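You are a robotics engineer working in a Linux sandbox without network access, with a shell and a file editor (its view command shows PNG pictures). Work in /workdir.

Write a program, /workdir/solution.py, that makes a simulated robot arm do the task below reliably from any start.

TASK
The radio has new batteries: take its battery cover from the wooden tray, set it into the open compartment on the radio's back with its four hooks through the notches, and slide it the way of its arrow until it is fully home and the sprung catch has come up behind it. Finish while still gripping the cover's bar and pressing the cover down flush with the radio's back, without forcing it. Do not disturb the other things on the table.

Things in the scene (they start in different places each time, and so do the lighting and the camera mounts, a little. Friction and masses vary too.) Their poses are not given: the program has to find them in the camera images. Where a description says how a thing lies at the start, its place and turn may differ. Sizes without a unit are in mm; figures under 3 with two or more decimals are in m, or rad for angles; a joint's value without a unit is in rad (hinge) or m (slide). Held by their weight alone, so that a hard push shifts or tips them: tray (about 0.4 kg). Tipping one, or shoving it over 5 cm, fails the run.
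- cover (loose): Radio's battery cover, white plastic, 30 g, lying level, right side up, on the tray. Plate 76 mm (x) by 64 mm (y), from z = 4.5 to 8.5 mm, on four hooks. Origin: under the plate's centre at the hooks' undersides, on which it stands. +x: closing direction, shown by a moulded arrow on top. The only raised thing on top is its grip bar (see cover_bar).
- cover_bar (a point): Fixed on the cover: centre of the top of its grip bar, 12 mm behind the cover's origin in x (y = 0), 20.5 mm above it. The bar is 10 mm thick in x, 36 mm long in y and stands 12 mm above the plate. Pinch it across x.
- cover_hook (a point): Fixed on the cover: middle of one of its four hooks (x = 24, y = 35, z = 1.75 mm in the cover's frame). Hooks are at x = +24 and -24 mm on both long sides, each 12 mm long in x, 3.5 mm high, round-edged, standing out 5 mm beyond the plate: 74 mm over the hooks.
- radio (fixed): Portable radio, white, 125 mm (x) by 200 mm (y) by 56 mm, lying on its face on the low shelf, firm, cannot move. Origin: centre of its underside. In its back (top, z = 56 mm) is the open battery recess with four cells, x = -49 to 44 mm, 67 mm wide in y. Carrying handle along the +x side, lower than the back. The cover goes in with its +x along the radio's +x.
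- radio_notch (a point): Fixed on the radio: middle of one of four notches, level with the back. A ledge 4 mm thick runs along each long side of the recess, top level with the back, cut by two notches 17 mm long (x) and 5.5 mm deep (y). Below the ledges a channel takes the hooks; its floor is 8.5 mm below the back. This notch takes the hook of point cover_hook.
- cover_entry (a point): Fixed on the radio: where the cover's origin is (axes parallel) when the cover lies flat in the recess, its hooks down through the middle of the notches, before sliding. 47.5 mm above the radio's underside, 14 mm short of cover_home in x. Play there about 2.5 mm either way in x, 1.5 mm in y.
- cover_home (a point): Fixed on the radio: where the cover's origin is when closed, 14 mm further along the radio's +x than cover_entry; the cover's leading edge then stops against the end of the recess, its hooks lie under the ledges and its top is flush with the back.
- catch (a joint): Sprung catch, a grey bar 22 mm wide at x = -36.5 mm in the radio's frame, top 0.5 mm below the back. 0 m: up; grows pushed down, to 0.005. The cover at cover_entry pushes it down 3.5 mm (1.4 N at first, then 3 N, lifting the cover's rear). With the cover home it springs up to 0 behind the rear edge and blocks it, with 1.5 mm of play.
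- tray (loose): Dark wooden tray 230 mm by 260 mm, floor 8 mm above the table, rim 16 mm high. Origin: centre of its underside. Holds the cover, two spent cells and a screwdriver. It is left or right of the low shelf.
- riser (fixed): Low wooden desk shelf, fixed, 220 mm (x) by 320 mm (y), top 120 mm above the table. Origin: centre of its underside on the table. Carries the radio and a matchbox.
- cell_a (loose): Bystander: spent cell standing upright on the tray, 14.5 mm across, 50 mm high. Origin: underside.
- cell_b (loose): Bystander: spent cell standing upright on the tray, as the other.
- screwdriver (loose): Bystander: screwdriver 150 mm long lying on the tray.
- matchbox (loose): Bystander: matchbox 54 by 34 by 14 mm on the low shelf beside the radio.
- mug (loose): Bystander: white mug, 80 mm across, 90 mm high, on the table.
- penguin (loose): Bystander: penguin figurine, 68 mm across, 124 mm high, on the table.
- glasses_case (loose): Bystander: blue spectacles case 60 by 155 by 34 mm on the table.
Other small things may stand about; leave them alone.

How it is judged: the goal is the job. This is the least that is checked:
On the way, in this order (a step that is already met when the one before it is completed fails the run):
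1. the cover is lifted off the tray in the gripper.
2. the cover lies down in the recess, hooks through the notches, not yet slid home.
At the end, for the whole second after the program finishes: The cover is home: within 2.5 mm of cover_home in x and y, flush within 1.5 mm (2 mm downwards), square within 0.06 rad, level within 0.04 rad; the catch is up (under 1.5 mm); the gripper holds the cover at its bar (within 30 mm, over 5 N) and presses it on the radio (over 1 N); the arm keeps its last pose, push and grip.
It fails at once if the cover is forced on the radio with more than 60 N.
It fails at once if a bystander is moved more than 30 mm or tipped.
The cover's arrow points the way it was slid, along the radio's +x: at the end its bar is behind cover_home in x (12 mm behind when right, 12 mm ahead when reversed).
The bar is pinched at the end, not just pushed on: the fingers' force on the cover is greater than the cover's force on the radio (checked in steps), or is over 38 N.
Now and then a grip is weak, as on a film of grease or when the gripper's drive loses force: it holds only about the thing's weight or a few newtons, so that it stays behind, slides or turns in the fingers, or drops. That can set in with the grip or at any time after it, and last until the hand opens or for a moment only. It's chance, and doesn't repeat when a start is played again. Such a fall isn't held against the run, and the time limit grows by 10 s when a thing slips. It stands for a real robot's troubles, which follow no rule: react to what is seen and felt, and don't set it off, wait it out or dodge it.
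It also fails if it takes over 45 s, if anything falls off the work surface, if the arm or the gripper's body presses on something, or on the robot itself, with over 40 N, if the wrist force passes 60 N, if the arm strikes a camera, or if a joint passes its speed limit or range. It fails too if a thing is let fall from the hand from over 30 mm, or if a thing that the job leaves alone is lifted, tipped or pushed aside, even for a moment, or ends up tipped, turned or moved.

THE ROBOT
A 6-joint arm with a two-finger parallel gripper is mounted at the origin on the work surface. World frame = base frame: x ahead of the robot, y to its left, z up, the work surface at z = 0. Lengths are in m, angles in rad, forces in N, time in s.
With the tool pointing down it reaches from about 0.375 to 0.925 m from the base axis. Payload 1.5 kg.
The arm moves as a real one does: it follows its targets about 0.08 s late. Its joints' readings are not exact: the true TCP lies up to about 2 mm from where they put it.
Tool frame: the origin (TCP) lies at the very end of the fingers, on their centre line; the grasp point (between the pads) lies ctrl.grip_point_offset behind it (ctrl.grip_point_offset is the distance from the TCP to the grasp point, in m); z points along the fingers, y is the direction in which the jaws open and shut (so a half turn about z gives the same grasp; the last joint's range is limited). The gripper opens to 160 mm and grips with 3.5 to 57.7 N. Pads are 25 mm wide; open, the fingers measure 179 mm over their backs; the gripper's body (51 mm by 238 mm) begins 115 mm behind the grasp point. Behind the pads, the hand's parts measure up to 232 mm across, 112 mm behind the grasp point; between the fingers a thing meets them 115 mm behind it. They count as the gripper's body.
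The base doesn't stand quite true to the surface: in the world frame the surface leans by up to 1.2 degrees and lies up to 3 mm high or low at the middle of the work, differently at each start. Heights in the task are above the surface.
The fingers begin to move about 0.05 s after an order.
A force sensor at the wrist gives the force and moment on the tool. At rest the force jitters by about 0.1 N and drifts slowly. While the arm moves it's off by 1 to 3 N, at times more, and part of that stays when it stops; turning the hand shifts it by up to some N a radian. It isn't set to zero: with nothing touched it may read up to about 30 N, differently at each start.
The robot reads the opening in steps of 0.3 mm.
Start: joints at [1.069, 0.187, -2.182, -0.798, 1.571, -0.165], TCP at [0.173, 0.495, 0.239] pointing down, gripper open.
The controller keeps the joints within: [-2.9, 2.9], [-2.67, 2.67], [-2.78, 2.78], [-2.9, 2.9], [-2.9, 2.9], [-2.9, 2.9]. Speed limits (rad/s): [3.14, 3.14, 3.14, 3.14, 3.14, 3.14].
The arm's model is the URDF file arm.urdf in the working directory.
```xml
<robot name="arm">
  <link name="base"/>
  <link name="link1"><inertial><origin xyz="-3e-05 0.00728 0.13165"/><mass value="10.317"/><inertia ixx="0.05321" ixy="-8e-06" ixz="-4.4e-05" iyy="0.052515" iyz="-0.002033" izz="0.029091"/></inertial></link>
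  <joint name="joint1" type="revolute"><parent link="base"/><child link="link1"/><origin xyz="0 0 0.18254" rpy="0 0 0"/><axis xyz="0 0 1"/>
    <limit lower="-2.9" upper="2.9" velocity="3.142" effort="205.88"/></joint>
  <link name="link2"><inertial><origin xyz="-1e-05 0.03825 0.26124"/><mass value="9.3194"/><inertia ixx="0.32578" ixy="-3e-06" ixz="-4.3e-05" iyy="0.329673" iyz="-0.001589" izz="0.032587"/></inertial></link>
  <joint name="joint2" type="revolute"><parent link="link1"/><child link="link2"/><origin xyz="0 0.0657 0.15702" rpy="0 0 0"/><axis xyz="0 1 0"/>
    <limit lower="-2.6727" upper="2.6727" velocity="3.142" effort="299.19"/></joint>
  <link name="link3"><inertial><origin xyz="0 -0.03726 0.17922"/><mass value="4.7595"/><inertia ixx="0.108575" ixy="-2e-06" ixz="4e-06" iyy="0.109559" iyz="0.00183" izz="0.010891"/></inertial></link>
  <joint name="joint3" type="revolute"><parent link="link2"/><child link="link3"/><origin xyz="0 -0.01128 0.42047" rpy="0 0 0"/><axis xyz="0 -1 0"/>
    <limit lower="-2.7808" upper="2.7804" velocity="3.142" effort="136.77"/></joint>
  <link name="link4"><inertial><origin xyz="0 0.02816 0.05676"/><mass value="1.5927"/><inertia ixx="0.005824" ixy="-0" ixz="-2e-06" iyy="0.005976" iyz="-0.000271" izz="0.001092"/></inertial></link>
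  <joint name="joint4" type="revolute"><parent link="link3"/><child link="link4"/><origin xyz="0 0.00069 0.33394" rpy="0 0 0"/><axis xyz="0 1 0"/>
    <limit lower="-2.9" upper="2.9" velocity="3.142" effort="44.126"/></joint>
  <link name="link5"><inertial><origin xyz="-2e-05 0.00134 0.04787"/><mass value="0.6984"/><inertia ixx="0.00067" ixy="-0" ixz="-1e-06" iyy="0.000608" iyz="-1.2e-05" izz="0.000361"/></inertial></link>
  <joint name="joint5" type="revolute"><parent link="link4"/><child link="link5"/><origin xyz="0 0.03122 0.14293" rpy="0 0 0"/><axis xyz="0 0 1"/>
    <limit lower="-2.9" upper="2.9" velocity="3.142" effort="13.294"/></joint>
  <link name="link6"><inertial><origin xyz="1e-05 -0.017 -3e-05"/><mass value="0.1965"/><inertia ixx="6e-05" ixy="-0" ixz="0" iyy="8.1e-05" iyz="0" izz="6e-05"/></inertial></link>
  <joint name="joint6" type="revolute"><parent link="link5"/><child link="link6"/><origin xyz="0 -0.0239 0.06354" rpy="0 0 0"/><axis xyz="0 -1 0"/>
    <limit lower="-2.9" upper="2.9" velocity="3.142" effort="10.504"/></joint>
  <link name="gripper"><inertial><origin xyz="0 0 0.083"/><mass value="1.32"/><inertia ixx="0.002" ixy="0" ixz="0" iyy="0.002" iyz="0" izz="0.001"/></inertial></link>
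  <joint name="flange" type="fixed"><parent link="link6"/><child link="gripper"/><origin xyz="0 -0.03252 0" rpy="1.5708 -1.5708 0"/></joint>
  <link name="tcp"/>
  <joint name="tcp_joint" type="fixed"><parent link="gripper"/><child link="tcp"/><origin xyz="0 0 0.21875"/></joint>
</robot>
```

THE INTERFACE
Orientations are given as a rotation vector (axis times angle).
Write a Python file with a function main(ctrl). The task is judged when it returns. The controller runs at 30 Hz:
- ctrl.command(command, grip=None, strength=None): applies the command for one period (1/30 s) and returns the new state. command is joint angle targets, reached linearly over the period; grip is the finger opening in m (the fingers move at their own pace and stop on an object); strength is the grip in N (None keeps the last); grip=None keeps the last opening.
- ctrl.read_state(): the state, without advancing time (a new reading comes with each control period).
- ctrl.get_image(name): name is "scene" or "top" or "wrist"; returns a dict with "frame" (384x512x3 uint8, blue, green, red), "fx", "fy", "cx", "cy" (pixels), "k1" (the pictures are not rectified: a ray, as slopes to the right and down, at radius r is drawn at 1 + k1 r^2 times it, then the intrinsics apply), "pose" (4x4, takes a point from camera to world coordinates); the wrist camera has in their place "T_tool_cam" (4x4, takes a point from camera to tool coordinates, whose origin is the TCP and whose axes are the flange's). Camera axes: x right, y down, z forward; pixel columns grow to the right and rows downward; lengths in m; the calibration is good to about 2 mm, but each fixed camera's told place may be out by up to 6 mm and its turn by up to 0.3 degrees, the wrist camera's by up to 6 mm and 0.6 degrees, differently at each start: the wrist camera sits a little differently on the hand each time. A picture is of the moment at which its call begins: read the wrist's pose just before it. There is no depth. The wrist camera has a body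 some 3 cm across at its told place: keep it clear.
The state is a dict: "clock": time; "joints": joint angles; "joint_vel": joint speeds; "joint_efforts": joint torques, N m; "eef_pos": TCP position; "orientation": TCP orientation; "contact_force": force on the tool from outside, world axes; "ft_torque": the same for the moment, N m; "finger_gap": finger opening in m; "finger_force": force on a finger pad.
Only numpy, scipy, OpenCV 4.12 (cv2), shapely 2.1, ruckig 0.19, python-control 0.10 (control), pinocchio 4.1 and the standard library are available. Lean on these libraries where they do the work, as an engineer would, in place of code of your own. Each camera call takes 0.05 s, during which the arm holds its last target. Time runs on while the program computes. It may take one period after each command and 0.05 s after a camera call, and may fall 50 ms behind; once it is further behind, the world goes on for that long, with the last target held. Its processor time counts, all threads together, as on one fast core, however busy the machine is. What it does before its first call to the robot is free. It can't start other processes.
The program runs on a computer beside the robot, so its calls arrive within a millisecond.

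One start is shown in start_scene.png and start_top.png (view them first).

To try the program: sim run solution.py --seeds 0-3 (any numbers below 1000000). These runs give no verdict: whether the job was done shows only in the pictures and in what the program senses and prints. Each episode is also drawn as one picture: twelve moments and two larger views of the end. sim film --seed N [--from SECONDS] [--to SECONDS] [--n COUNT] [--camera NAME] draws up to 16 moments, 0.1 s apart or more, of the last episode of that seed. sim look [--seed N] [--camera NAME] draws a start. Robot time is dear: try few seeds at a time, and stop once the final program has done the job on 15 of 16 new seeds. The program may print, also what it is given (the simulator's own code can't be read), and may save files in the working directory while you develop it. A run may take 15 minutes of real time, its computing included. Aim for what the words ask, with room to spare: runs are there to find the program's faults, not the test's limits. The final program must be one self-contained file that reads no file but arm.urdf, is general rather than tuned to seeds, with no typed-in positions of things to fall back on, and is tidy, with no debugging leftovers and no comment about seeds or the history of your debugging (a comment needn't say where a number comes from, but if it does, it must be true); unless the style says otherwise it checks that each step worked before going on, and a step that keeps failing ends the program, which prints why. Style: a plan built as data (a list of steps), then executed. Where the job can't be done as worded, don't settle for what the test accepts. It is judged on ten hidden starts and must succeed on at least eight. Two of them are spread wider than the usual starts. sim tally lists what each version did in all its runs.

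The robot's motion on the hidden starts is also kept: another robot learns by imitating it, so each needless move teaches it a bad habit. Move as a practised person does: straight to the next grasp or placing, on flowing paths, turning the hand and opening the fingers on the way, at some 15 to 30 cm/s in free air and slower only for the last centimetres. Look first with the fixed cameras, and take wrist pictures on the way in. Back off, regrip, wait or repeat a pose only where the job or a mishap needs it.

View /workdir/start_scene.png

View /workdir/start_top.png

```bash
cd /workdir; ls -la; sim --help; nproc; python3 -V
```

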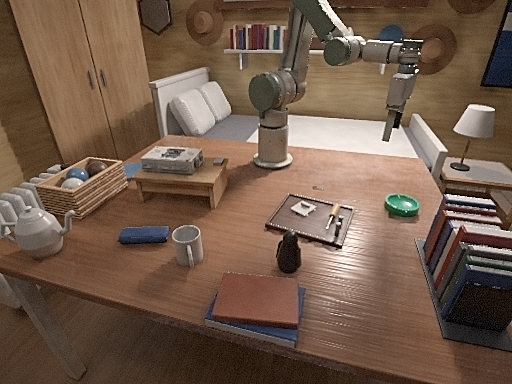

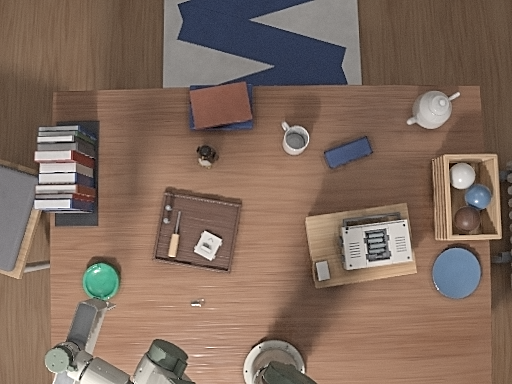

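```text
total 640
drwxr-xr-x  3 agent agent   4096 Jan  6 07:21 .
drwxr-xr-x 23 root  root    4096 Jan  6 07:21 ..
-rw-r--r--  1 agent agent   3054 Jan  1  1970 arm.urdf
drwxr-xr-x  2 agent agent   4096 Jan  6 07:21 pics
-rw-r--r--  1 agent agent 338483 Jan  1  1970 start_scene.png
-rw-r--r--  1 agent agent 296150 Jan  1  1970 start_top.png
usage: sim [-h] {run,look,film,tally} ...

positional arguments:
  {run,look,film,tally}

options:
  -h, --help            show this help message and exit
4
Python 3.13.15
```

```bash
cd /workdir; sim run --help; sim look --help; sim film --help; sim tally --help; cat arm.urdf | head -5; ls pics; python3 -c "
import cv2
a=cv2.imread('start_top.png');print(a.shape)
b=cv2.resize(a[180:300,140:430],None,fx=5,fy=5,interpolation=cv2.INTER_CUBIC);cv2.imwrite('/tmp/a.png',b)"; pip list 2>/dev/null
```

View /tmp/a.png

```text
usage: sim run [-h] [--seeds SEEDS] [--film] program

positional arguments:
  program

options:
  -h, --help     show this help message and exit
  --seeds SEEDS
  --film
usage: sim look [-h] [--seed SEED] [--camera CAMERA]

options:
  -h, --help       show this help message and exit
  --seed SEED
  --camera CAMERA
usage: sim film [-h] [--seed SEED] [--from START] [--to STOP] [--n N]
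                [--camera CAMERA]

options:
  -h, --help       show this help message and exit
  --seed SEED
  --from START
  --to STOP
  --n N
  --camera CAMERA
usage: sim tally [-h] [program]

positional arguments:
  program

options:
  -h, --help  show this help message and exit
<robot name="arm">
  <link name="base"/>
  <link name="link1"><inertial><origin xyz="-3e-05 0.00728 0.13165"/><mass value="10.317"/><inertia ixx="0.05321" ixy="-8e-06" ixz="-4.4e-05" iyy="0.052515" iyz="-0.002033" izz="0.029091"/></inertial></link>
  <joint name="joint1" type="revolute"><parent link="base"/><child link="link1"/><origin xyz="0 0 0.18254" rpy="0 0 0"/><axis xyz="0 0 1"/>
    <limit lower="-2.9" upper="2.9" velocity="3.142" effort="205.88"/></joint>
(384, 512, 3)
```

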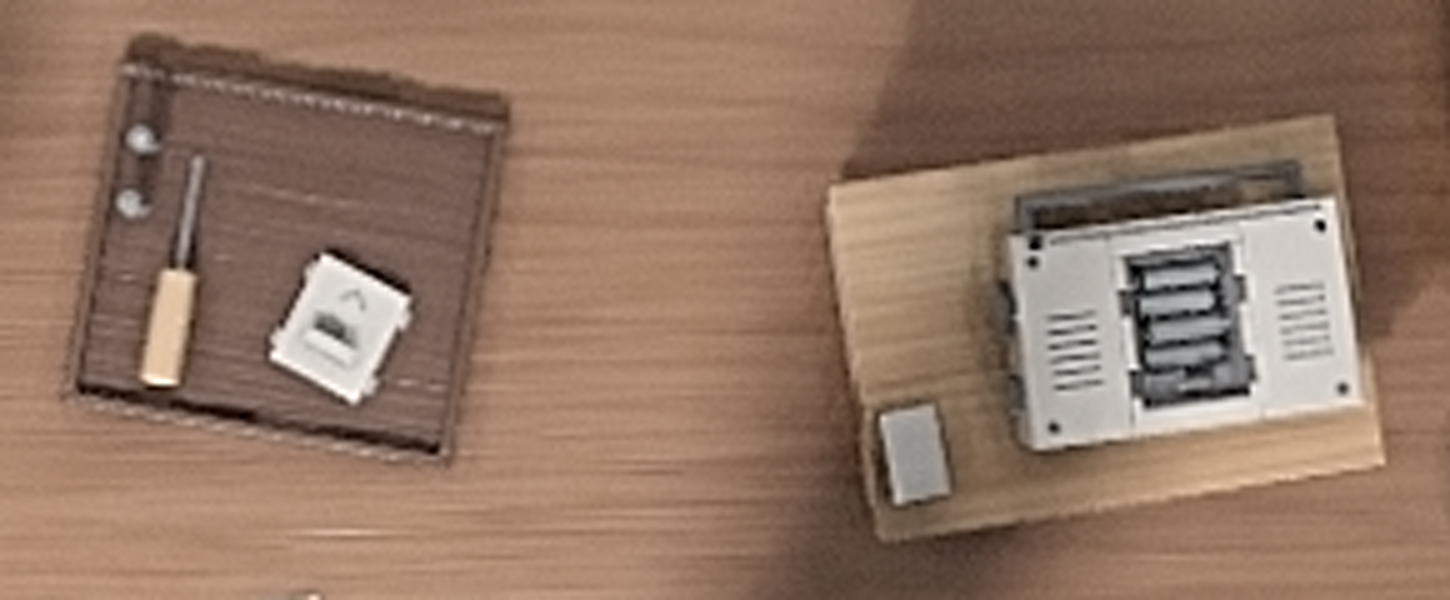

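```bash
cd /workdir; for s in 0 1 2 3 4 5 6 7 8 9 10 11; do sim look --seed $s --camera top; done; sim look --seed 0 --camera wrist; sim look --seed 0; ls pics
```

```text
picture: /workdir/pics/look_1.png
picture: /workdir/pics/look_2.png
picture: /workdir/pics/look_3.png
picture: /workdir/pics/look_4.png
picture: /workdir/pics/look_5.png
picture: /workdir/pics/look_6.png
picture: /workdir/pics/look_7.png
picture: /workdir/pics/look_8.png
picture: /workdir/pics/look_9.png
picture: /workdir/pics/look_10.png
picture: /workdir/pics/look_11.png
picture: /workdir/pics/look_12.png
picture: /workdir/pics/look_13.png
picture: /workdir/pics/look_14.png
look_1.png
look_10.png
look_11.png
look_12.png
look_13.png
look_14.png
look_2.png
look_3.png
look_4.png
look_5.png
look_6.png
look_7.png
look_8.png
look_9.png
```

```bash
cd /workdir; python3 -c "
import cv2,numpy as np
I=[cv2.imread(f'pics/look_{i}.png') for i in range(1,15)]
print([i.shape for i in I])
cv2.imwrite('/tmp/a.png',np.vstack([np.hstack(I[i*3:i*3+3]) for i in range(4)]))"
```

View /tmp/a.png

View /workdir/pics/look_13.png

```text
[(384, 512, 3), (384, 512, 3), (384, 512, 3), (384, 512, 3), (384, 512, 3), (384, 512, 3), (384, 512, 3), (384, 512, 3), (384, 512, 3), (384, 512, 3), (384, 512, 3), (384, 512, 3), (384, 512, 3), (384, 512, 3)]
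```

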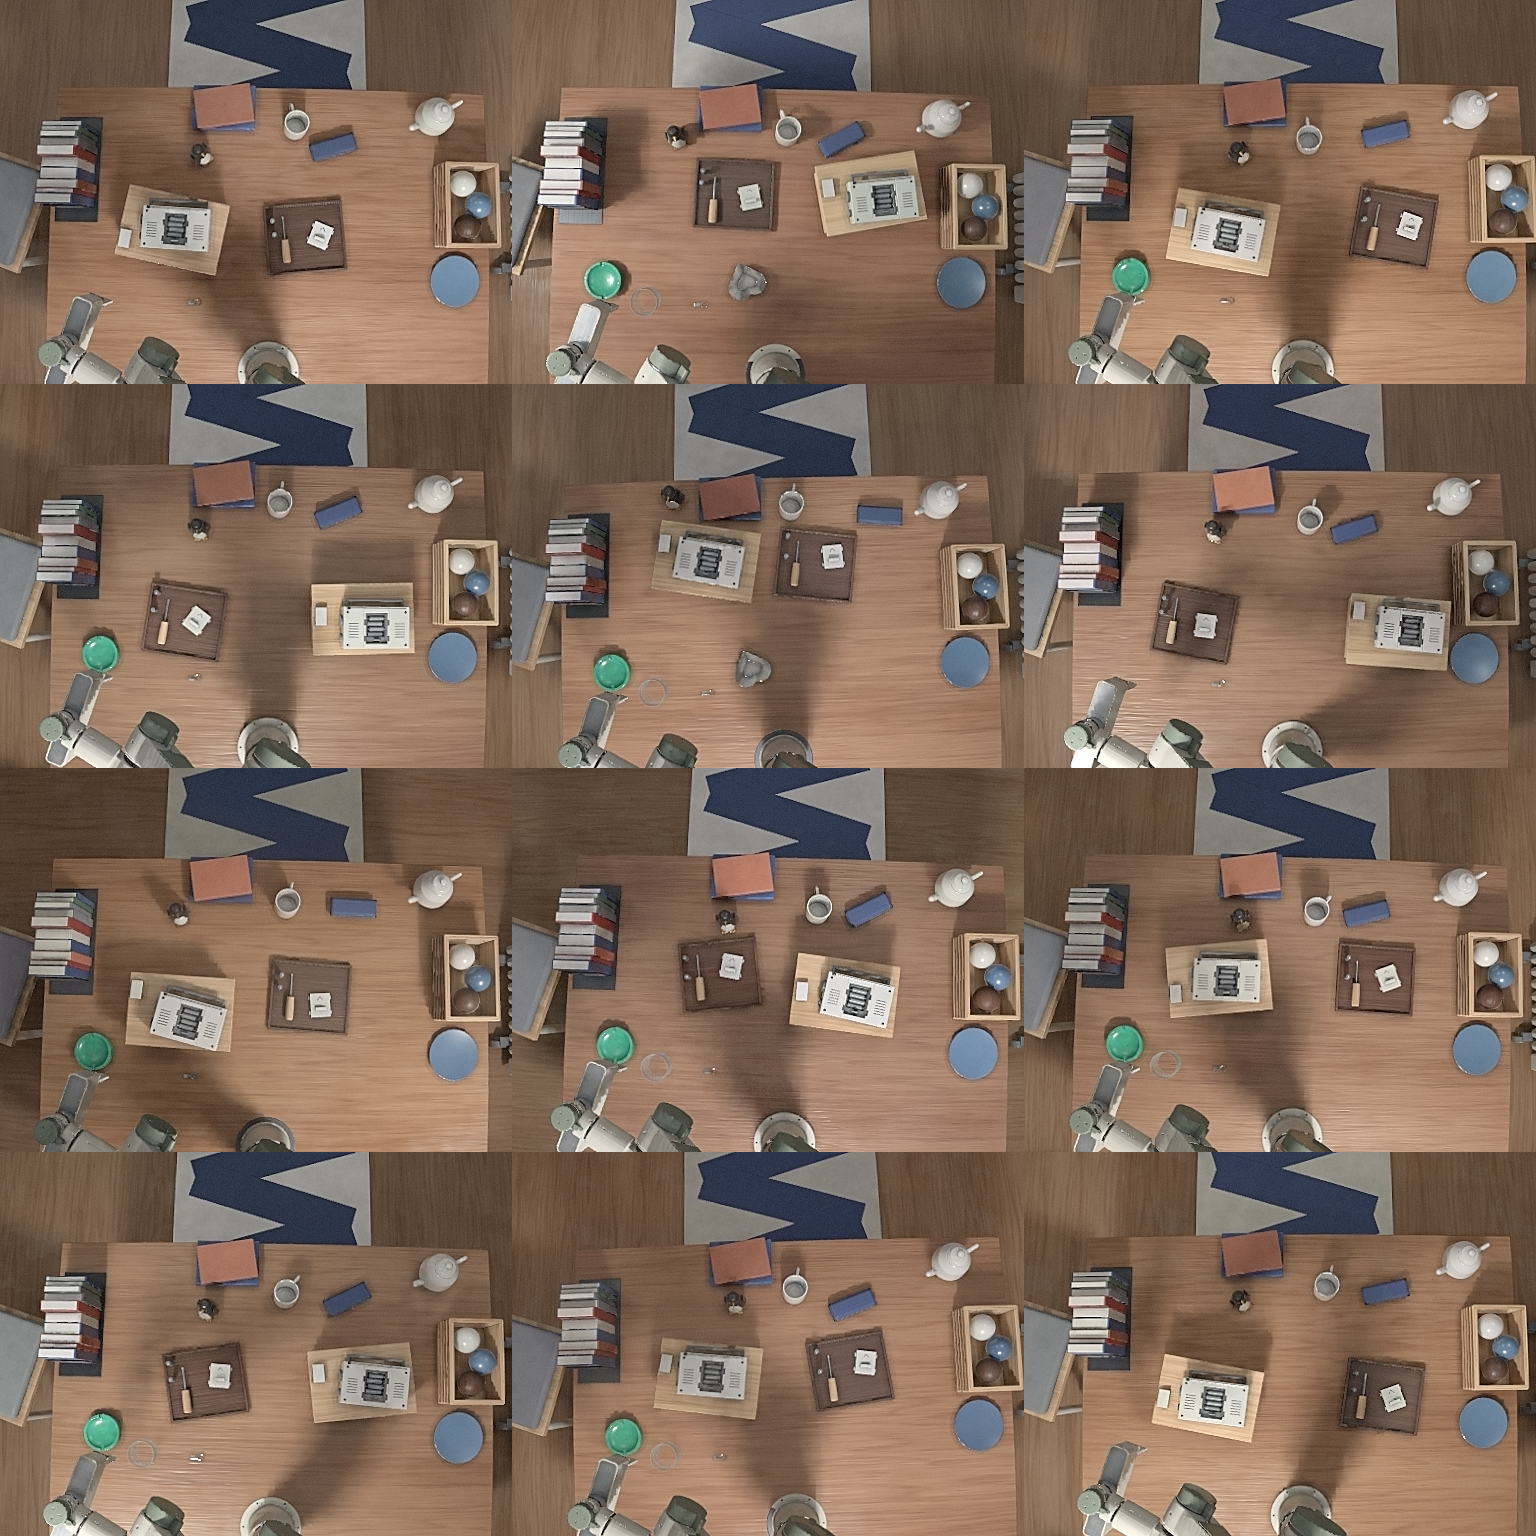

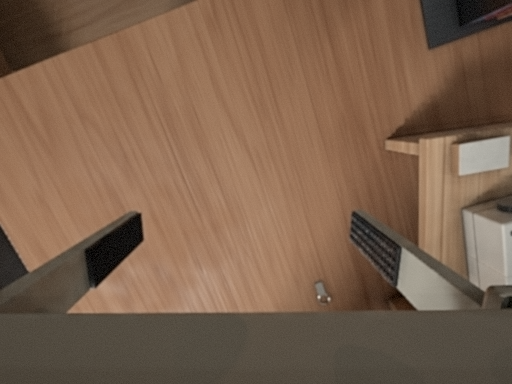

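```bash
cd /workdir; mkdir -p dev data; cat > dev/probe0.py <<'E'
import pickle,time,numpy as np
def main(ctrl):
    np.set_printoptions(precision=4,suppress=True)
    s=ctrl.read_state();print(s, ctrl.grip_point_offset,[a for a in dir(ctrl) if a[0]!='_'])
    d={'s':s}
    for n in('top','scene','wrist'):
        im=ctrl.get_image(n);d[n]=im;print(n,{k:v for k,v in im.items() if k!='frame'})
    pickle.dump(d,open('data/p0_%d.pkl'%time.time(),'wb'))
E
sim run dev/probe0.py --seeds 0-1; ls data
```

```text
seed 0: ran (1.45 s)
  peaks (forces smoothed over 0.04 s; joint_speed as a share of its limit): {'wrist_N': 0.13, 'joint_speed': 0.0}
  printed:
    {'clock': 0.0, 'joints': array([ 1.0688,  0.1871, -2.1896, -0.7919,  1.5709, -0.1652]), 'joint_vel': array([ 0.0002,  0.0001, -0.002 ,  0.0004, -0.0011, -0.0002]), 'joint_efforts': array([ -0.0396, -34.9917,  19.5415,  -4.9875,  -0.0214,   0.0043]), 'eef_pos': array([0.1707, 0.4904, 0.2337]), 'orientation': array([ 2.5574,  1.8142, -0.0198]), 'contact_force': array([  4.7768,   9.2572, -15.5106]), 'ft_torque': array([ 0.2382, -0.2893, -0.0985]), 'finger_force': 0.0, 'finger_gap': 0.159929} 0.0115 ['Unreachable', 'command', 'get_image', 'grip_point_offset', 'read_state']
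    top {'fx': 480.10146705653915, 'fy': 480.10146705653915, 'cx': 254.68247939263784, 'cy': 189.93033167036353, 'k1': -0.1261431313868448, 'pose': array([[ 0.0111, -0.9957,  0.0917,  0.4485],
           [-0.9999, -0.01  ,  0.0121,  0.0324],
           [-0.0112, -0.0918, -0.9957,  1.5996],
           [ 0.    ,  0.    ,  0.    ,  1.    ]])}
    scene {'fx': 285.29397028125084, 'fy': 285.29397028125084, 'cx': 252.37924233363472, 'cy': 193.9447108184977, 'k1': -0.04487855334162446, 'pose': array([[-0.2806,  0.4924, -0.8239,  1.3261],
           [ 0.9596,  0.1607, -0.2308,  0.2556],
           [ 0.0188, -0.8554, -0.5176,  0.5899],
           [ 0.    ,  0.    ,  0.    ,  1.    ]])}
    wrist {'fx': 267.37378976740615, 'fy': 267.37378976740615, 'cx': 254.12684164944054, 'cy': 190.26896712462982, 'k1': -0.009449249250461079, 'T_tool_cam': array([[ 0.0002, -0.9772, -0.2122,  0.0669],
           [ 1.    ,  0.    ,  0.0008,  0.0075],
           [-0.0008, -0.2122,  0.9772, -0.199 ],
           [ 0.    ,  0.    ,  0.    ,  1.    ]])}
seed 1: ran (1.45 s)
  peaks (forces smoothed over 0.04 s; joint_speed as a share of its limit): {'wrist_N': 0.13, 'joint_speed': 0.0}
  printed:
    {'clock': 0.0, 'joints': array([ 1.069 ,  0.1871, -2.1898, -0.7919,  1.571 , -0.1652]), 'joint_vel': array([-0.0006,  0.0004, -0.002 ,  0.    ,  0.0007,  0.0009]), 'joint_efforts': array([ -0.5554, -34.2175,  19.8624,  -5.0156,  -0.0342,   0.0136]), 'eef_pos': array([0.1705, 0.4904, 0.2337]), 'orientation': array([ 2.5573,  1.8144, -0.0201]), 'contact_force': array([ 1.3996, -8.7708, -3.9981]), 'ft_torque': array([-0.0933,  0.0362, -0.1007]), 'finger_force': 0.0, 'finger_gap': 0.159929} 0.0115 ['Unreachable', 'command', 'get_image', 'grip_point_offset', 'read_state']
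    top {'fx': 480.10146705653915, 'fy': 480.10146705653915, 'cx': 254.68247939263784, 'cy': 189.93033167036353, 'k1': -0.1261431313868448, 'pose': array([[ 0.0146, -0.9968,  0.0786,  0.4734],
           [-0.9997, -0.0161, -0.0187,  0.0727],
           [ 0.02  , -0.0783, -0.9967,  1.5808],
           [ 0.    ,  0.    ,  0.    ,  1.    ]])}
    scene {'fx': 285.29397028125084, 'fy': 285.29397028125084, 'cx': 252.37924233363472, 'cy': 193.9447108184977, 'k1': -0.04487855334162446, 'pose': array([[-0.3074,  0.5045, -0.8068,  1.3196],
           [ 0.9515,  0.1511, -0.268 ,  0.2835],
           [-0.0133, -0.8501, -0.5265,  0.5732],
           [ 0.    ,  0.    ,  0.    ,  1.    ]])}
    wrist {'fx': 267.37378976740615, 'fy': 267.37378976740615, 'cx': 254.12684164944054, 'cy': 190.26896712462982, 'k1': -0.009449249250461079, 'T_tool_cam': array([[ 0.0002, -0.9772, -0.2122,  0.0669],
           [ 1.    ,  0.    ,  0.0008,  0.0075],
           [-0.0008, -0.2122,  0.9772, -0.1991],
           [ 0.    ,  0.    ,  0.    ,  1.    ]])}
2 run
p0_1799220133.pkl
p0_1799220134.pkl
```

```bash
cd /workdir; cat > dev/common.py <<'E'
import numpy as np,cv2,pickle,glob
np.set_printoptions(precision=4,suppress=True,linewidth=160)
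def proj(im,T,P):
    c=(P-T[:3,3])@T[:3,:3]; s=c[...,:2]/c[...,2:]
    s=s*(1+im['k1']*(s**2).sum(-1,keepdims=True))
    return s*[im['fx'],im['fy']]+[im['cx'],im['cy']]
def back(im,T,uv,z):
    d=(np.array(uv,float)-[im['cx'],im['cy']])/im['fx'];s=d.copy()
    for _ in range(10): s=d/(1+im['k1']*(s@s))
    r=T[:3,:3]@np.r_[s,1];return T[:3,3]+r*(z-T[2,3])/r[2]
E
cat > /tmp/t.py <<'E'
import sys;sys.path.insert(0,'dev')
from common import *
F=sorted(glob.glob('data/p0*'))
for f,(c,r) in zip(F,[((320,235),(175,228)),((238,197),(372,200))]):
    d=pickle.load(open(f,'rb'));im=d['top']
    print(back(im,im['pose'],c,.0165),back(im,im['pose'],r,.176))
cv2.imwrite('/tmp/a.png',np.vstack([cv2.resize(pickle.load(open(f,'rb'))['wrist']['frame'][170:384],None,fx=3,fy=3,interpolation=cv2.INTER_CUBIC) for f in F]))
E
python3 /tmp/t.py
```

View /tmp/a.png

```text
[ 0.4475 -0.1648  0.0165] [0.4634 0.2855 0.176 ]
[0.5728 0.0973 0.0165] [ 0.5599 -0.3025  0.176 ]
```

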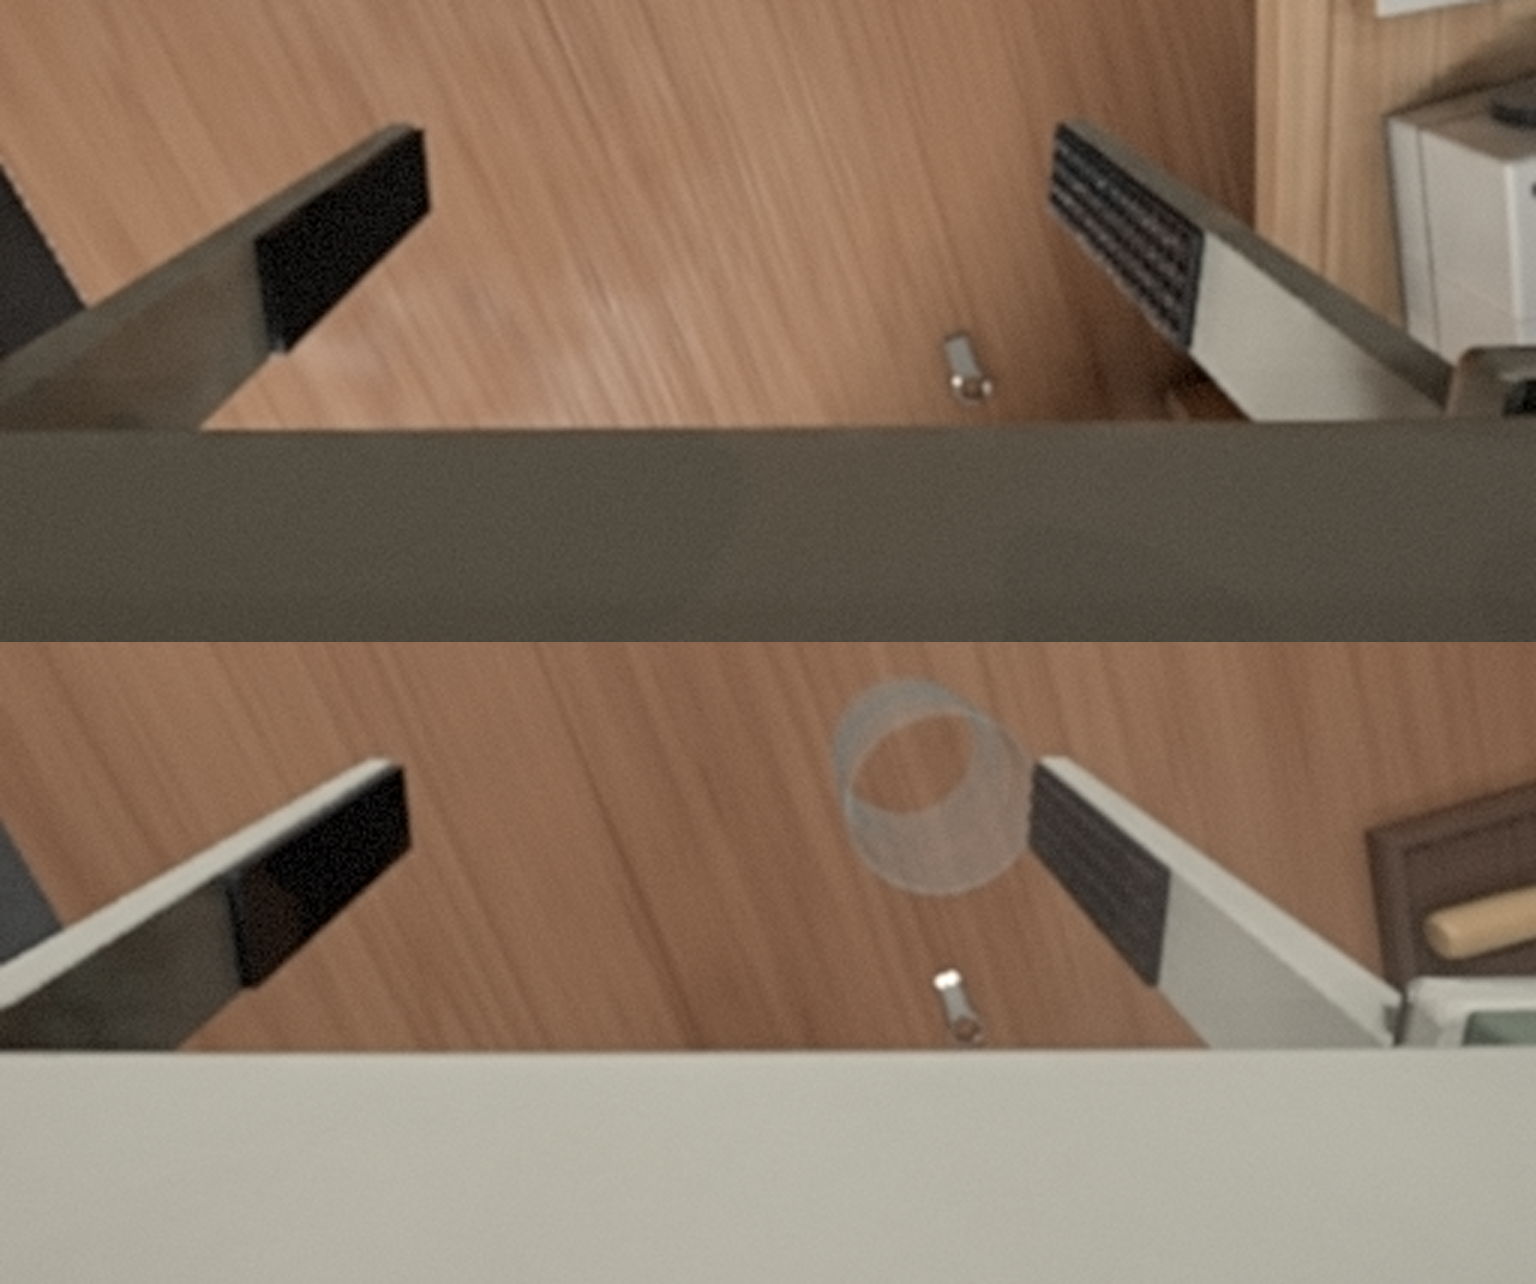

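```bash
cd /workdir; cat > dev/probe1.py <<'E'
import pickle,time,numpy as np,pinocchio as pin
from scipy.spatial.transform import Rotation as R
M=pin.buildModelFromUrdf('arm.urdf');D=M.createData();F=M.getFrameId('tcp')
def fk(q):
    pin.framesForwardKinematics(M,D,q);return D.oMf[F].homogeneous.copy()
def ik(T,q):
    q=q.copy()
    for _ in range(30):
        A=fk(q);e=np.r_[T[:3,3]-A[:3,3],pin.log3(T[:3,:3]@A[:3,:3].T)]
        if abs(e).max()<1e-6:break
        d=np.linalg.solve(pin.computeFrameJacobian(M,D,q,F,pin.LOCAL_WORLD_ALIGNED),e);q+=d/max(1,abs(d).max()/.3)
    return q
def pose(p,yaw,tilt=(0,0)):
    T=np.eye(4);T[:3,:3]=(R.from_rotvec([*tilt,0])*R.from_euler('z',yaw+np.pi/2)*R.from_euler('x',np.pi)).as_matrix();T[:3,3]=p;return T
def main(ctrl):
    log=[];pics=[];q=[ctrl.read_state()['joints'].copy()]
    def pic(tag):
        s=ctrl.read_state();pics.append((tag,s,ctrl.get_image('wrist')))
    def go(T,t,grip=None,tag='',mid=False):
        a=q[0];b=ik(T,a);n=int(t*30)
        for i in range(1,n+9):
            u=min(1,i/n);u=u**3*(10-15*u+6*u*u);c=a+(b-a)*u
            log.append((c,ctrl.command(c,grip=grip)))
            if mid and i==n//2:pic(tag+'mid')
        q[0]=b;pic(tag)
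    top=ctrl.get_image('top');pic('start')
    c=np.array([.4475,-.1648,0]);r=np.array([.4634,.2855,0]);z=np.array([0,0,1.])
    go(pose([.42,.3,.3],0),1.3,tag='via')
    go(pose(c+.16*z,-.45),2.2,tag='c160')
    go(pose(c+.10*z,.8),1.2,.1,tag='c100a')
    go(pose(c+.10*z,-.45,(.25,0)),1.2,.07,tag='c100b')
    go(pose(c+.10*z,-.45,(0,.25)),.8,.04,tag='c100c')
    go(pose(c+.045*z,-.45),.8,.04,tag='c45',mid=True)
    go(pose(c+.28*z,-.45),1.2,.01,tag='up')
    go(pose(r+.28*z,0),2,tag='r280',mid=True)
    go(pose(r+.23*z,.8),1,.06,tag='r230a')
    go(pose(r+.23*z,0,(-.25,0)),1,.16,tag='r230b')
    go(pose(r+.20*z,0),.8,.01,tag='r200')
    pickle.dump((top,pics,log),open('data/p1.pkl','wb'))
E
sim run dev/probe1.py --seeds 0
cat > /tmp/t.py <<'E'
import sys;sys.path.insert(0,'dev')
from common import *
from probe1 import *
top,pics,log=pickle.load(open('data/p1.pkl','rb'))
I=[p[2]['frame'] for p in pics];print([p[0] for p in pics])
I=I[2:14]
cv2.imwrite('/tmp/a.png',np.vstack([np.hstack(I[i*3:i*3+3]) for i in range(4)]))
for c,s in log[::6]: print('%.3f'%s['clock'],(s['joints']-c)*1e3,(s['eef_pos']-fk(c)[:3,3])*1e3,abs(s['eef_pos']-fk(s['joints'])[:3,3]).max().round(5),s['contact_force'].round(1),s['finger_gap'])
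E
python3 /tmp/t.py
```

View /tmp/a.png

```text
seed 0: ran (18.48 s)
  peaks (forces smoothed over 0.04 s; joint_speed as a share of its limit): {'wrist_N': 8.81, 'joint_speed': 0.61}
seed 0 drawn, picture: /workdir/pics/film_3_0.png
1 run
['start', 'via', 'c160', 'c100a', 'c100b', 'c100c', 'c45mid', 'c45', 'up', 'r280mid', 'r280', 'r230a', 'r230b', 'r200']
0.133 [ 0.1067  0.0187 -0.0388 -0.0157  0.0101  0.1657] [-0.0626  0.0037 -0.0233] 0.0 [  4.8   9.2 -15.5] 0.159929
0.333 [18.9189  3.9896 -8.5869 -2.2552  0.5489 24.7097] [-11.4283  -0.2458  -5.3021] 0.0 [  3.2   9.8 -15.7] 0.159929
0.533 [ 50.5028  10.3862 -11.2768 -13.7987   0.7746  71.1494] [-25.5312   8.8381  -7.5003] 0.0 [  3.   10.7 -17.3] 0.159929
0.733 [ 68.3989  14.0994 -13.8508 -20.5062   0.3948 100.9388] [-31.0432  18.2407  -9.3465] 0.0 [  3.2   9.6 -15.9] 0.159929
0.933 [ 61.3013  12.3624 -12.8774 -19.3159  -0.1897  95.0186] [-24.0771  21.0196  -8.4067] 0.0 [  4.9   9.  -16.5] 0.159929
1.133 [ 33.4855   6.1602  -9.1397 -10.9257  -0.8918  56.8449] [-12.0137  12.5297  -5.2757] 0.0 [  5.5   8.8 -15.5] 0.159929
1.333 [ 3.8122 -0.2746 -5.1268 -1.1177 -0.8616 12.3193] [-2.8749  0.4848 -2.1117] 0.0 [  4.2   8.3 -15.5] 0.159929
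1.533 [-0.7599 -1.0962 -2.2921  0.8011 -0.2182  0.1375] [-0.8524 -0.9101 -0.7188] 0.0 [  4.    9.3 -15.7] 0.159929
1.783 [ 0.4802 -0.6886 -0.5443  0.9817 -0.0608  0.1203] [-0.5793 -0.0289 -0.1162] 0.0 [  3.8   9.5 -15.9] 0.159929
1.983 [10.9768 -2.5947  3.9877  5.8089  0.4308  4.36  ] [-2.9906  4.8964  2.0516] 0.0 [  3.6   9.9 -15.5] 0.159929
2.183 [26.1719 -6.5047  8.7529 14.1808  0.5564 12.8218] [-6.8432 11.7363  4.5762] 0.0 [  2.9  10.4 -15.6] 0.159929
2.383 [ 42.7126 -10.5671  14.3496  23.9381   0.5304  22.2586] [-9.2068 19.9968  7.1542] 0.0 [  3.5   9.9 -15.8] 0.159929
2.583 [ 56.3475 -13.725   19.2553  32.0349   0.4333  29.9175] [-7.8887 27.6559  9.0397] 0.0 [  4.1  10.2 -15.3] 0.159929
2.783 [ 62.9495 -15.0302  22.0527  36.3319   0.25    34.0095] [-2.8644 31.5489  9.5279] 0.0 [  6.    9.8 -16.8] 0.159929
2.983 [ 61.16   -14.2613  22.1899  35.9777   0.0385  33.6975] [ 3.2338 30.0521  8.6234] 0.0 [  5.1   8.3 -15.3] 0.159929
3.183 [ 51.3546 -11.565   19.6454  31.028   -0.2316  29.043 ] [ 7.1787 23.7965  6.7065] 0.0 [  4.9   8.3 -16.2] 0.159929
3.383 [35.576  -7.4778 15.028  22.5033 -0.4105 21.0118] [ 7.4363 15.1607  4.3608] 0.0 [  4.7   8.4 -16.3] 0.159929
3.583 [17.5463 -2.91    9.5178 12.4147 -0.4447 11.4893] [4.8532 6.653  2.1288] 0.0 [  4.6   8.5 -15.8] 0.159929
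3.783 [ 4.0451 -0.236   3.4496  3.62   -0.3438  3.2763] [1.5165 1.2032 0.5463] 0.0 [  4.7   8.6 -15.5] 0.159929
3.983 [0.5884 0.0015 0.8694 0.0544 0.0349 0.0081] [0.5236 0.0221 0.2856] 0.0 [  5.    9.5 -15.5] 0.159929
4.183 [ 0.523   0.0368  0.4068  0.0394 -0.0697 -0.053 ] [0.2652 0.1059 0.1138] 0.0 [  5.    9.3 -15.7] 0.159929
4.433 [ 0.5993 -6.1718  1.3481  5.8904 -0.0339 28.9419] [0.3343 0.1183 2.1386] 0.0 [  4.7   9.5 -15.2] 0.138105
4.633 [  0.5952 -19.0724   4.2244  20.3678  -0.0459  99.595 ] [0.5111 0.0084 6.1501] 0.0 [  4.9   9.5 -15.3] 0.102641
4.833 [  0.5544 -25.5732   6.1208  29.4958  -0.0457 144.1041] [ 0.7683 -0.1654  7.831 ] 0.0 [  4.    9.2 -15.8] 0.099913
5.033 [  0.5155 -20.9593   5.8747  26.4059  -0.0444 129.0443] [ 0.9075 -0.2688  6.0701] 0.0 [  3.5   8.7 -16.1] 0.099913
5.233 [ 0.5048 -8.4107  3.835  13.2582 -0.0314 64.9009] [ 0.6428 -0.1143  2.2315] 0.0 [  2.9   8.1 -16. ] 0.099913
5.433 [ 0.5143  1.476   1.9669  1.2257 -0.0075 14.8817] [ 0.5129 -0.0248 -0.4332] 0.0 [  2.6   8.5 -15.8] 0.099913
5.633 [ 0.2946  1.0867  0.8206 -0.0902 -0.0351 14.8802] [ 0.2684 -0.0087 -0.2774] 0.0 [  2.4   8.5 -15.5] 0.099913
5.883 [ 1.222   0.7279 -0.8898 -3.6353 -1.7962  1.9766] [ 0.1976 -0.0247  0.1758] 0.0 [  2.6   8.4 -15.5] 0.090365
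6.083 [  7.9011   3.6859  -8.5534 -20.4301 -12.0716 -86.7727] [-0.7631  0.8998  0.1021] 0.0 [  2.6   9.2 -15.7] 0.070587
6.283 [  13.4163    6.2203  -13.3249  -35.1407  -21.7297 -139.649 ] [-0.7493  0.8025 -0.0604] 0.0 [  2.3   9.  -15.2] 0.069905
6.483 [  13.2713    6.1632  -13.5773  -36.3165  -23.1525 -144.8362] [-0.8739  0.3576 -0.7616] 0.0 [  3.2   8.9 -15.3] 0.069905
6.683 [  7.62     3.5426  -9.1146 -23.3108 -15.4144 -98.6449] [-0.955  -0.1546 -0.8708] 0.0 [  5.3   9.1 -14.9] 0.069905
6.883 [  0.8095   0.3922  -3.4838  -6.1372  -4.6058 -36.6226] [-0.9741 -0.3569 -0.3506] 0.0 [  5.    9.2 -14.7] 0.069905
7.083 [-0.4108 -0.1645 -1.5508 -0.8377 -0.6804 -8.9015] [-0.7116  0.0771 -0.2392] 0.0 [  4.9   9.3 -15.2] 0.069905
7.333 [-1.3224 -0.1915 -1.067  -1.2351  1.3353 -4.0668] [-0.1827 -0.1652  0.0741] 0.0 [  4.9   9.3 -15.2] 0.06922299999999999
7.533 [-23.1631  -1.0989 -15.5658 -21.3499  33.7271 -24.1038] [-0.6066 -1.3302  1.071 ] 0.0 [  4.5   9.  -15.2] 0.041943
7.733 [-33.5238  -1.727  -22.8998 -33.4289  54.7067 -37.6031] [-0.4879 -0.3575 -0.1771] 0.0 [  4.7   9.5 -15.5] 0.039897
7.933 [-14.1492  -1.2607 -10.2932 -16.7357  29.987  -20.0013] [ 0.6488  1.3933 -0.6203] 0.0 [  5.3  10.5 -15.4] 0.039897
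8.133 [ 1.0178 -0.5865 -0.2206 -0.5837  2.2695 -1.4002] [0.6019 0.9314 0.2298] 0.0 [  4.9   9.4 -15.8] 0.039897
8.333 [ 0.2259 -0.0745 -0.2786 -0.0562  0.4313 -0.302 ] [-0.0325  0.2686 -0.0488] 0.0 [  4.8   9.  -15.7] 0.039897
8.583 [  5.1096 -20.1964  19.0818  49.9151  -7.9241   5.5926] [ 0.9895 -0.2125  7.8653] 0.0 [  5.3   9.4 -14.9] 0.039897
8.783 [ 12.0376 -47.2609  44.5665 122.7978 -19.4894  13.5007] [ 2.8928 -1.1064 13.2115] 0.0 [  6.5   9.2 -15.4] 0.039897
9.033 [  7.7817 -33.3344  35.3886  90.8431 -16.4541  10.4265] [ 4.0857 -3.3303  5.3785] 0.0 [  4.4   7.3 -14.6] 0.039897
9.233 [-0.3814  2.0021  4.37   11.0231 -2.9462  1.5997] [-1.3111 -0.3729 -2.3751] 0.0 [  4.3   9.4 -15.9] 0.039897
9.433 [-0.7835  0.5816  2.9656  1.174  -0.697   0.1943] [ 0.9006 -1.1848  0.048 ] 0.0 [  4.8   9.2 -15.6] 0.039897
9.683 [-0.7505  7.276  -1.6786 -9.9407 -0.1894  0.0629] [-0.512  -0.1668 -1.6867] 0.0 [  4.9   9.1 -15.8] 0.030349
9.883 [ -0.8794  49.8547 -17.4506 -59.4105  -0.0879   0.0408] [ -7.0295   3.6544 -15.3814] 0.0 [  4.3   9.2 -17.1] 0.010571
10.083 [  -0.8764   83.397   -29.3206 -104.8969   -0.0694    0.0376] [ -6.415    3.2839 -27.9547] 0.0 [  5.4   9.6 -16.9] 0.009889
10.283 [  -0.7605   80.3893  -30.6799 -109.5778   -0.0796    0.0378] [  0.7465  -0.9028 -28.7801] 0.0 [  5.    8.4 -15.7] 0.009889
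10.483 [ -0.2273  42.7894 -21.3074 -69.8039  -0.0717   0.0404] [  3.9715  -2.5032 -15.5778] 0.0 [  5.4   9.  -14. ] 0.009889
10.683 [ -0.0188  -0.6154  -9.2376 -16.0902  -0.0571   0.0341] [-0.001  -0.0279 -0.7144] 0.0 [  4.9   9.4 -13.7] 0.009889
10.883 [-0.1828 -2.8005 -4.685  -0.1929  0.0779  0.0321] [-1.7646  0.9713 -0.8504] 0.0 [  4.9   9.5 -15.6] 0.009889
11.133 [-0.5662  0.7514 -1.2159 -0.2209  0.0247 -0.1959] [-0.5781  0.042  -0.8778] 0.0 [  4.8   9.1 -15.7] 0.009889
11.333 [-11.1385  -1.2541  -2.4296  -0.479   -0.2975  -5.4723] [-2.6513 -4.6066 -0.454 ] 0.0 [  4.2   8.5 -15.7] 0.009889
11.533 [-29.8526  -4.6815  -5.528   -0.6528  -0.4223 -14.6881] [ -6.1104 -12.8919  -0.2472] 0.0 [  4.4   7.9 -15.8] 0.009889
11.733 [-48.8886  -7.6972  -8.9554  -1.0712  -0.3955 -24.5695] [ -7.8031 -22.3393  -0.2879] 0.0 [  5.5   7.4 -15.2] 0.009889
11.933 [-61.9388  -9.5663 -11.2425  -1.4133  -0.1225 -31.577 ] [ -5.6664 -30.0254  -0.2951] 0.0 [  6.2   7.6 -15.5] 0.009889
12.183 [-47.4277  -7.5966  -9.3704  -1.0138   2.3367 -27.7336] [ -0.5022 -23.3363  -0.3712] 0.0 [  3.4   8.4 -15.4] 0.009889
12.383 [-59.1339  -8.4224 -10.544   -1.6065   1.1497 -30.79  ] [  4.6622 -29.941   -0.2926] 0.0 [  4.4  10.3 -16.2] 0.009889
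12.583 [-41.7949  -5.4683  -7.85    -1.0172   1.2645 -23.2921] [  6.0225 -20.8529  -0.6182] 0.0 [  4.3  10.5 -15.8] 0.009889
12.783 [-21.1704  -1.9788  -4.2824  -0.5835   1.4007 -13.2339] [  3.808  -10.2369  -0.8492] 0.0 [  3.1  10.4 -15.4] 0.009889
12.983 [-4.3518  0.4287 -1.2341 -0.1348  1.1137 -3.9416] [ 0.585  -1.9545 -0.7865] 0.0 [  3.7   9.7 -15.5] 0.009889
13.183 [-0.2944  0.5625 -0.029  -0.1049 -0.1472 -0.0809] [ 0.0833 -0.1809 -0.2943] 0.0 [  4.2   9.2 -15.5] 0.009889
13.383 [-0.1879  0.5629 -0.101  -0.0472 -0.0629  0.0159] [-0.0024 -0.1294 -0.3406] 0.0 [  3.9   9.3 -15.7] 0.009889
13.633 [-0.1763 -4.4483  4.3382  8.4947 -0.1149 30.3876] [ 0.0657 -0.1099  2.6884] 0.0 [  3.5   9.  -15.8] 0.032054
13.833 [ -0.1943 -12.7578  11.8874  21.2705  -0.1207  92.7184] [0.8498 0.2027 8.0075] 0.0 [  3.    8.6 -15.1] 0.058993
14.033 [ -0.2215 -13.4892  13.0275  25.0229  -0.0949 110.079 ] [0.874  0.2048 7.9845] 0.0 [  2.6   9.2 -15.2] 0.060016
14.233 [-0.2481 -6.6704  7.8136 15.3038 -0.1094 64.2606] [0.5459 0.0494 3.8684] 0.0 [  2.4   8.7 -16.1] 0.060016
14.433 [-0.2386  0.2248  2.1969  2.9235 -0.1002  6.8271] [ 0.3634 -0.0178  0.2342] 0.0 [  2.5   8.3 -16.1] 0.060016
14.633 [-0.2374  0.2704  1.2978  0.6041 -0.1329  0.1475] [0.5219 0.0388 0.296 ] 0.0 [  2.5   8.1 -15.7] 0.060016
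14.883 [ -2.3068  -0.6526  -2.2233  -3.8409   3.7691 -14.6297] [ 0.2411 -0.1192  0.1708] 0.0 [  2.5   8.3 -15.8] 0.069564
15.083 [-12.0952  -5.9398 -15.6068 -21.7405  20.3049 -85.4951] [-0.0348 -1.0258  0.5934] 0.0 [  2.4   8.6 -15.4] 0.108779
15.283 [ -16.997    -7.8029  -21.6509  -31.6844   31.2567 -129.1969] [-0.0628 -0.7361  0.0025] 0.0 [  3.2   9.  -15.9] 0.149358
15.483 [-12.0351  -5.3678 -15.8442 -24.1003  24.5521 -97.8592] [-0.267  -0.0091 -0.7327] 0.0 [  3.4   9.3 -15.5] 0.159929
15.683 [ -2.3872  -1.1114  -4.224   -6.9705   7.5244 -24.4346] [-0.3448  0.6379 -0.416 ] 0.0 [  4.3   9.5 -16.3] 0.159929
15.883 [-0.2365 -0.1387 -1.2796 -1.0857  0.8487 -0.489 ] [-0.3306 -0.0688 -0.3289] 0.0 [  4.    9.2 -16.2] 0.159929
16.133 [ 0.3576 -0.2436  0.4984  1.2065 -0.7902  0.5707] [-0.0553 -0.0512  0.1821] 0.0 [  3.9   9.2 -16.1] 0.159247
16.333 [ 14.7269  -2.7949  23.3399  35.4184 -24.0308  13.7304] [0.8127 2.1441 6.286 ] 0.0 [  4.2   9.8 -15. ] 0.124806
16.533 [ 20.9241  -3.3551  32.8377  56.097  -38.6888  21.6692] [0.3293 0.9691 5.7585] 0.0 [  3.8   9.7 -15.5] 0.084227
16.733 [  9.2579  -1.2657  15.014   28.6816 -21.1798  11.2993] [-0.0676 -0.9488  1.1163] 0.0 [  4.    9.2 -15.7] 0.043648
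16.933 [-0.0303  0.0054  0.8051  1.4924 -1.6913  0.5717] [ 0.2092 -0.4351  0.0193] 0.0 [  4.2   8.8 -15.7] 0.011594
17.133 [ 0.0893 -0.0883  0.9467  0.375  -0.3313  0.0675] [0.3986 0.1181 0.3581] 0.0 [  4.    9.4 -15.1] 0.009889
```

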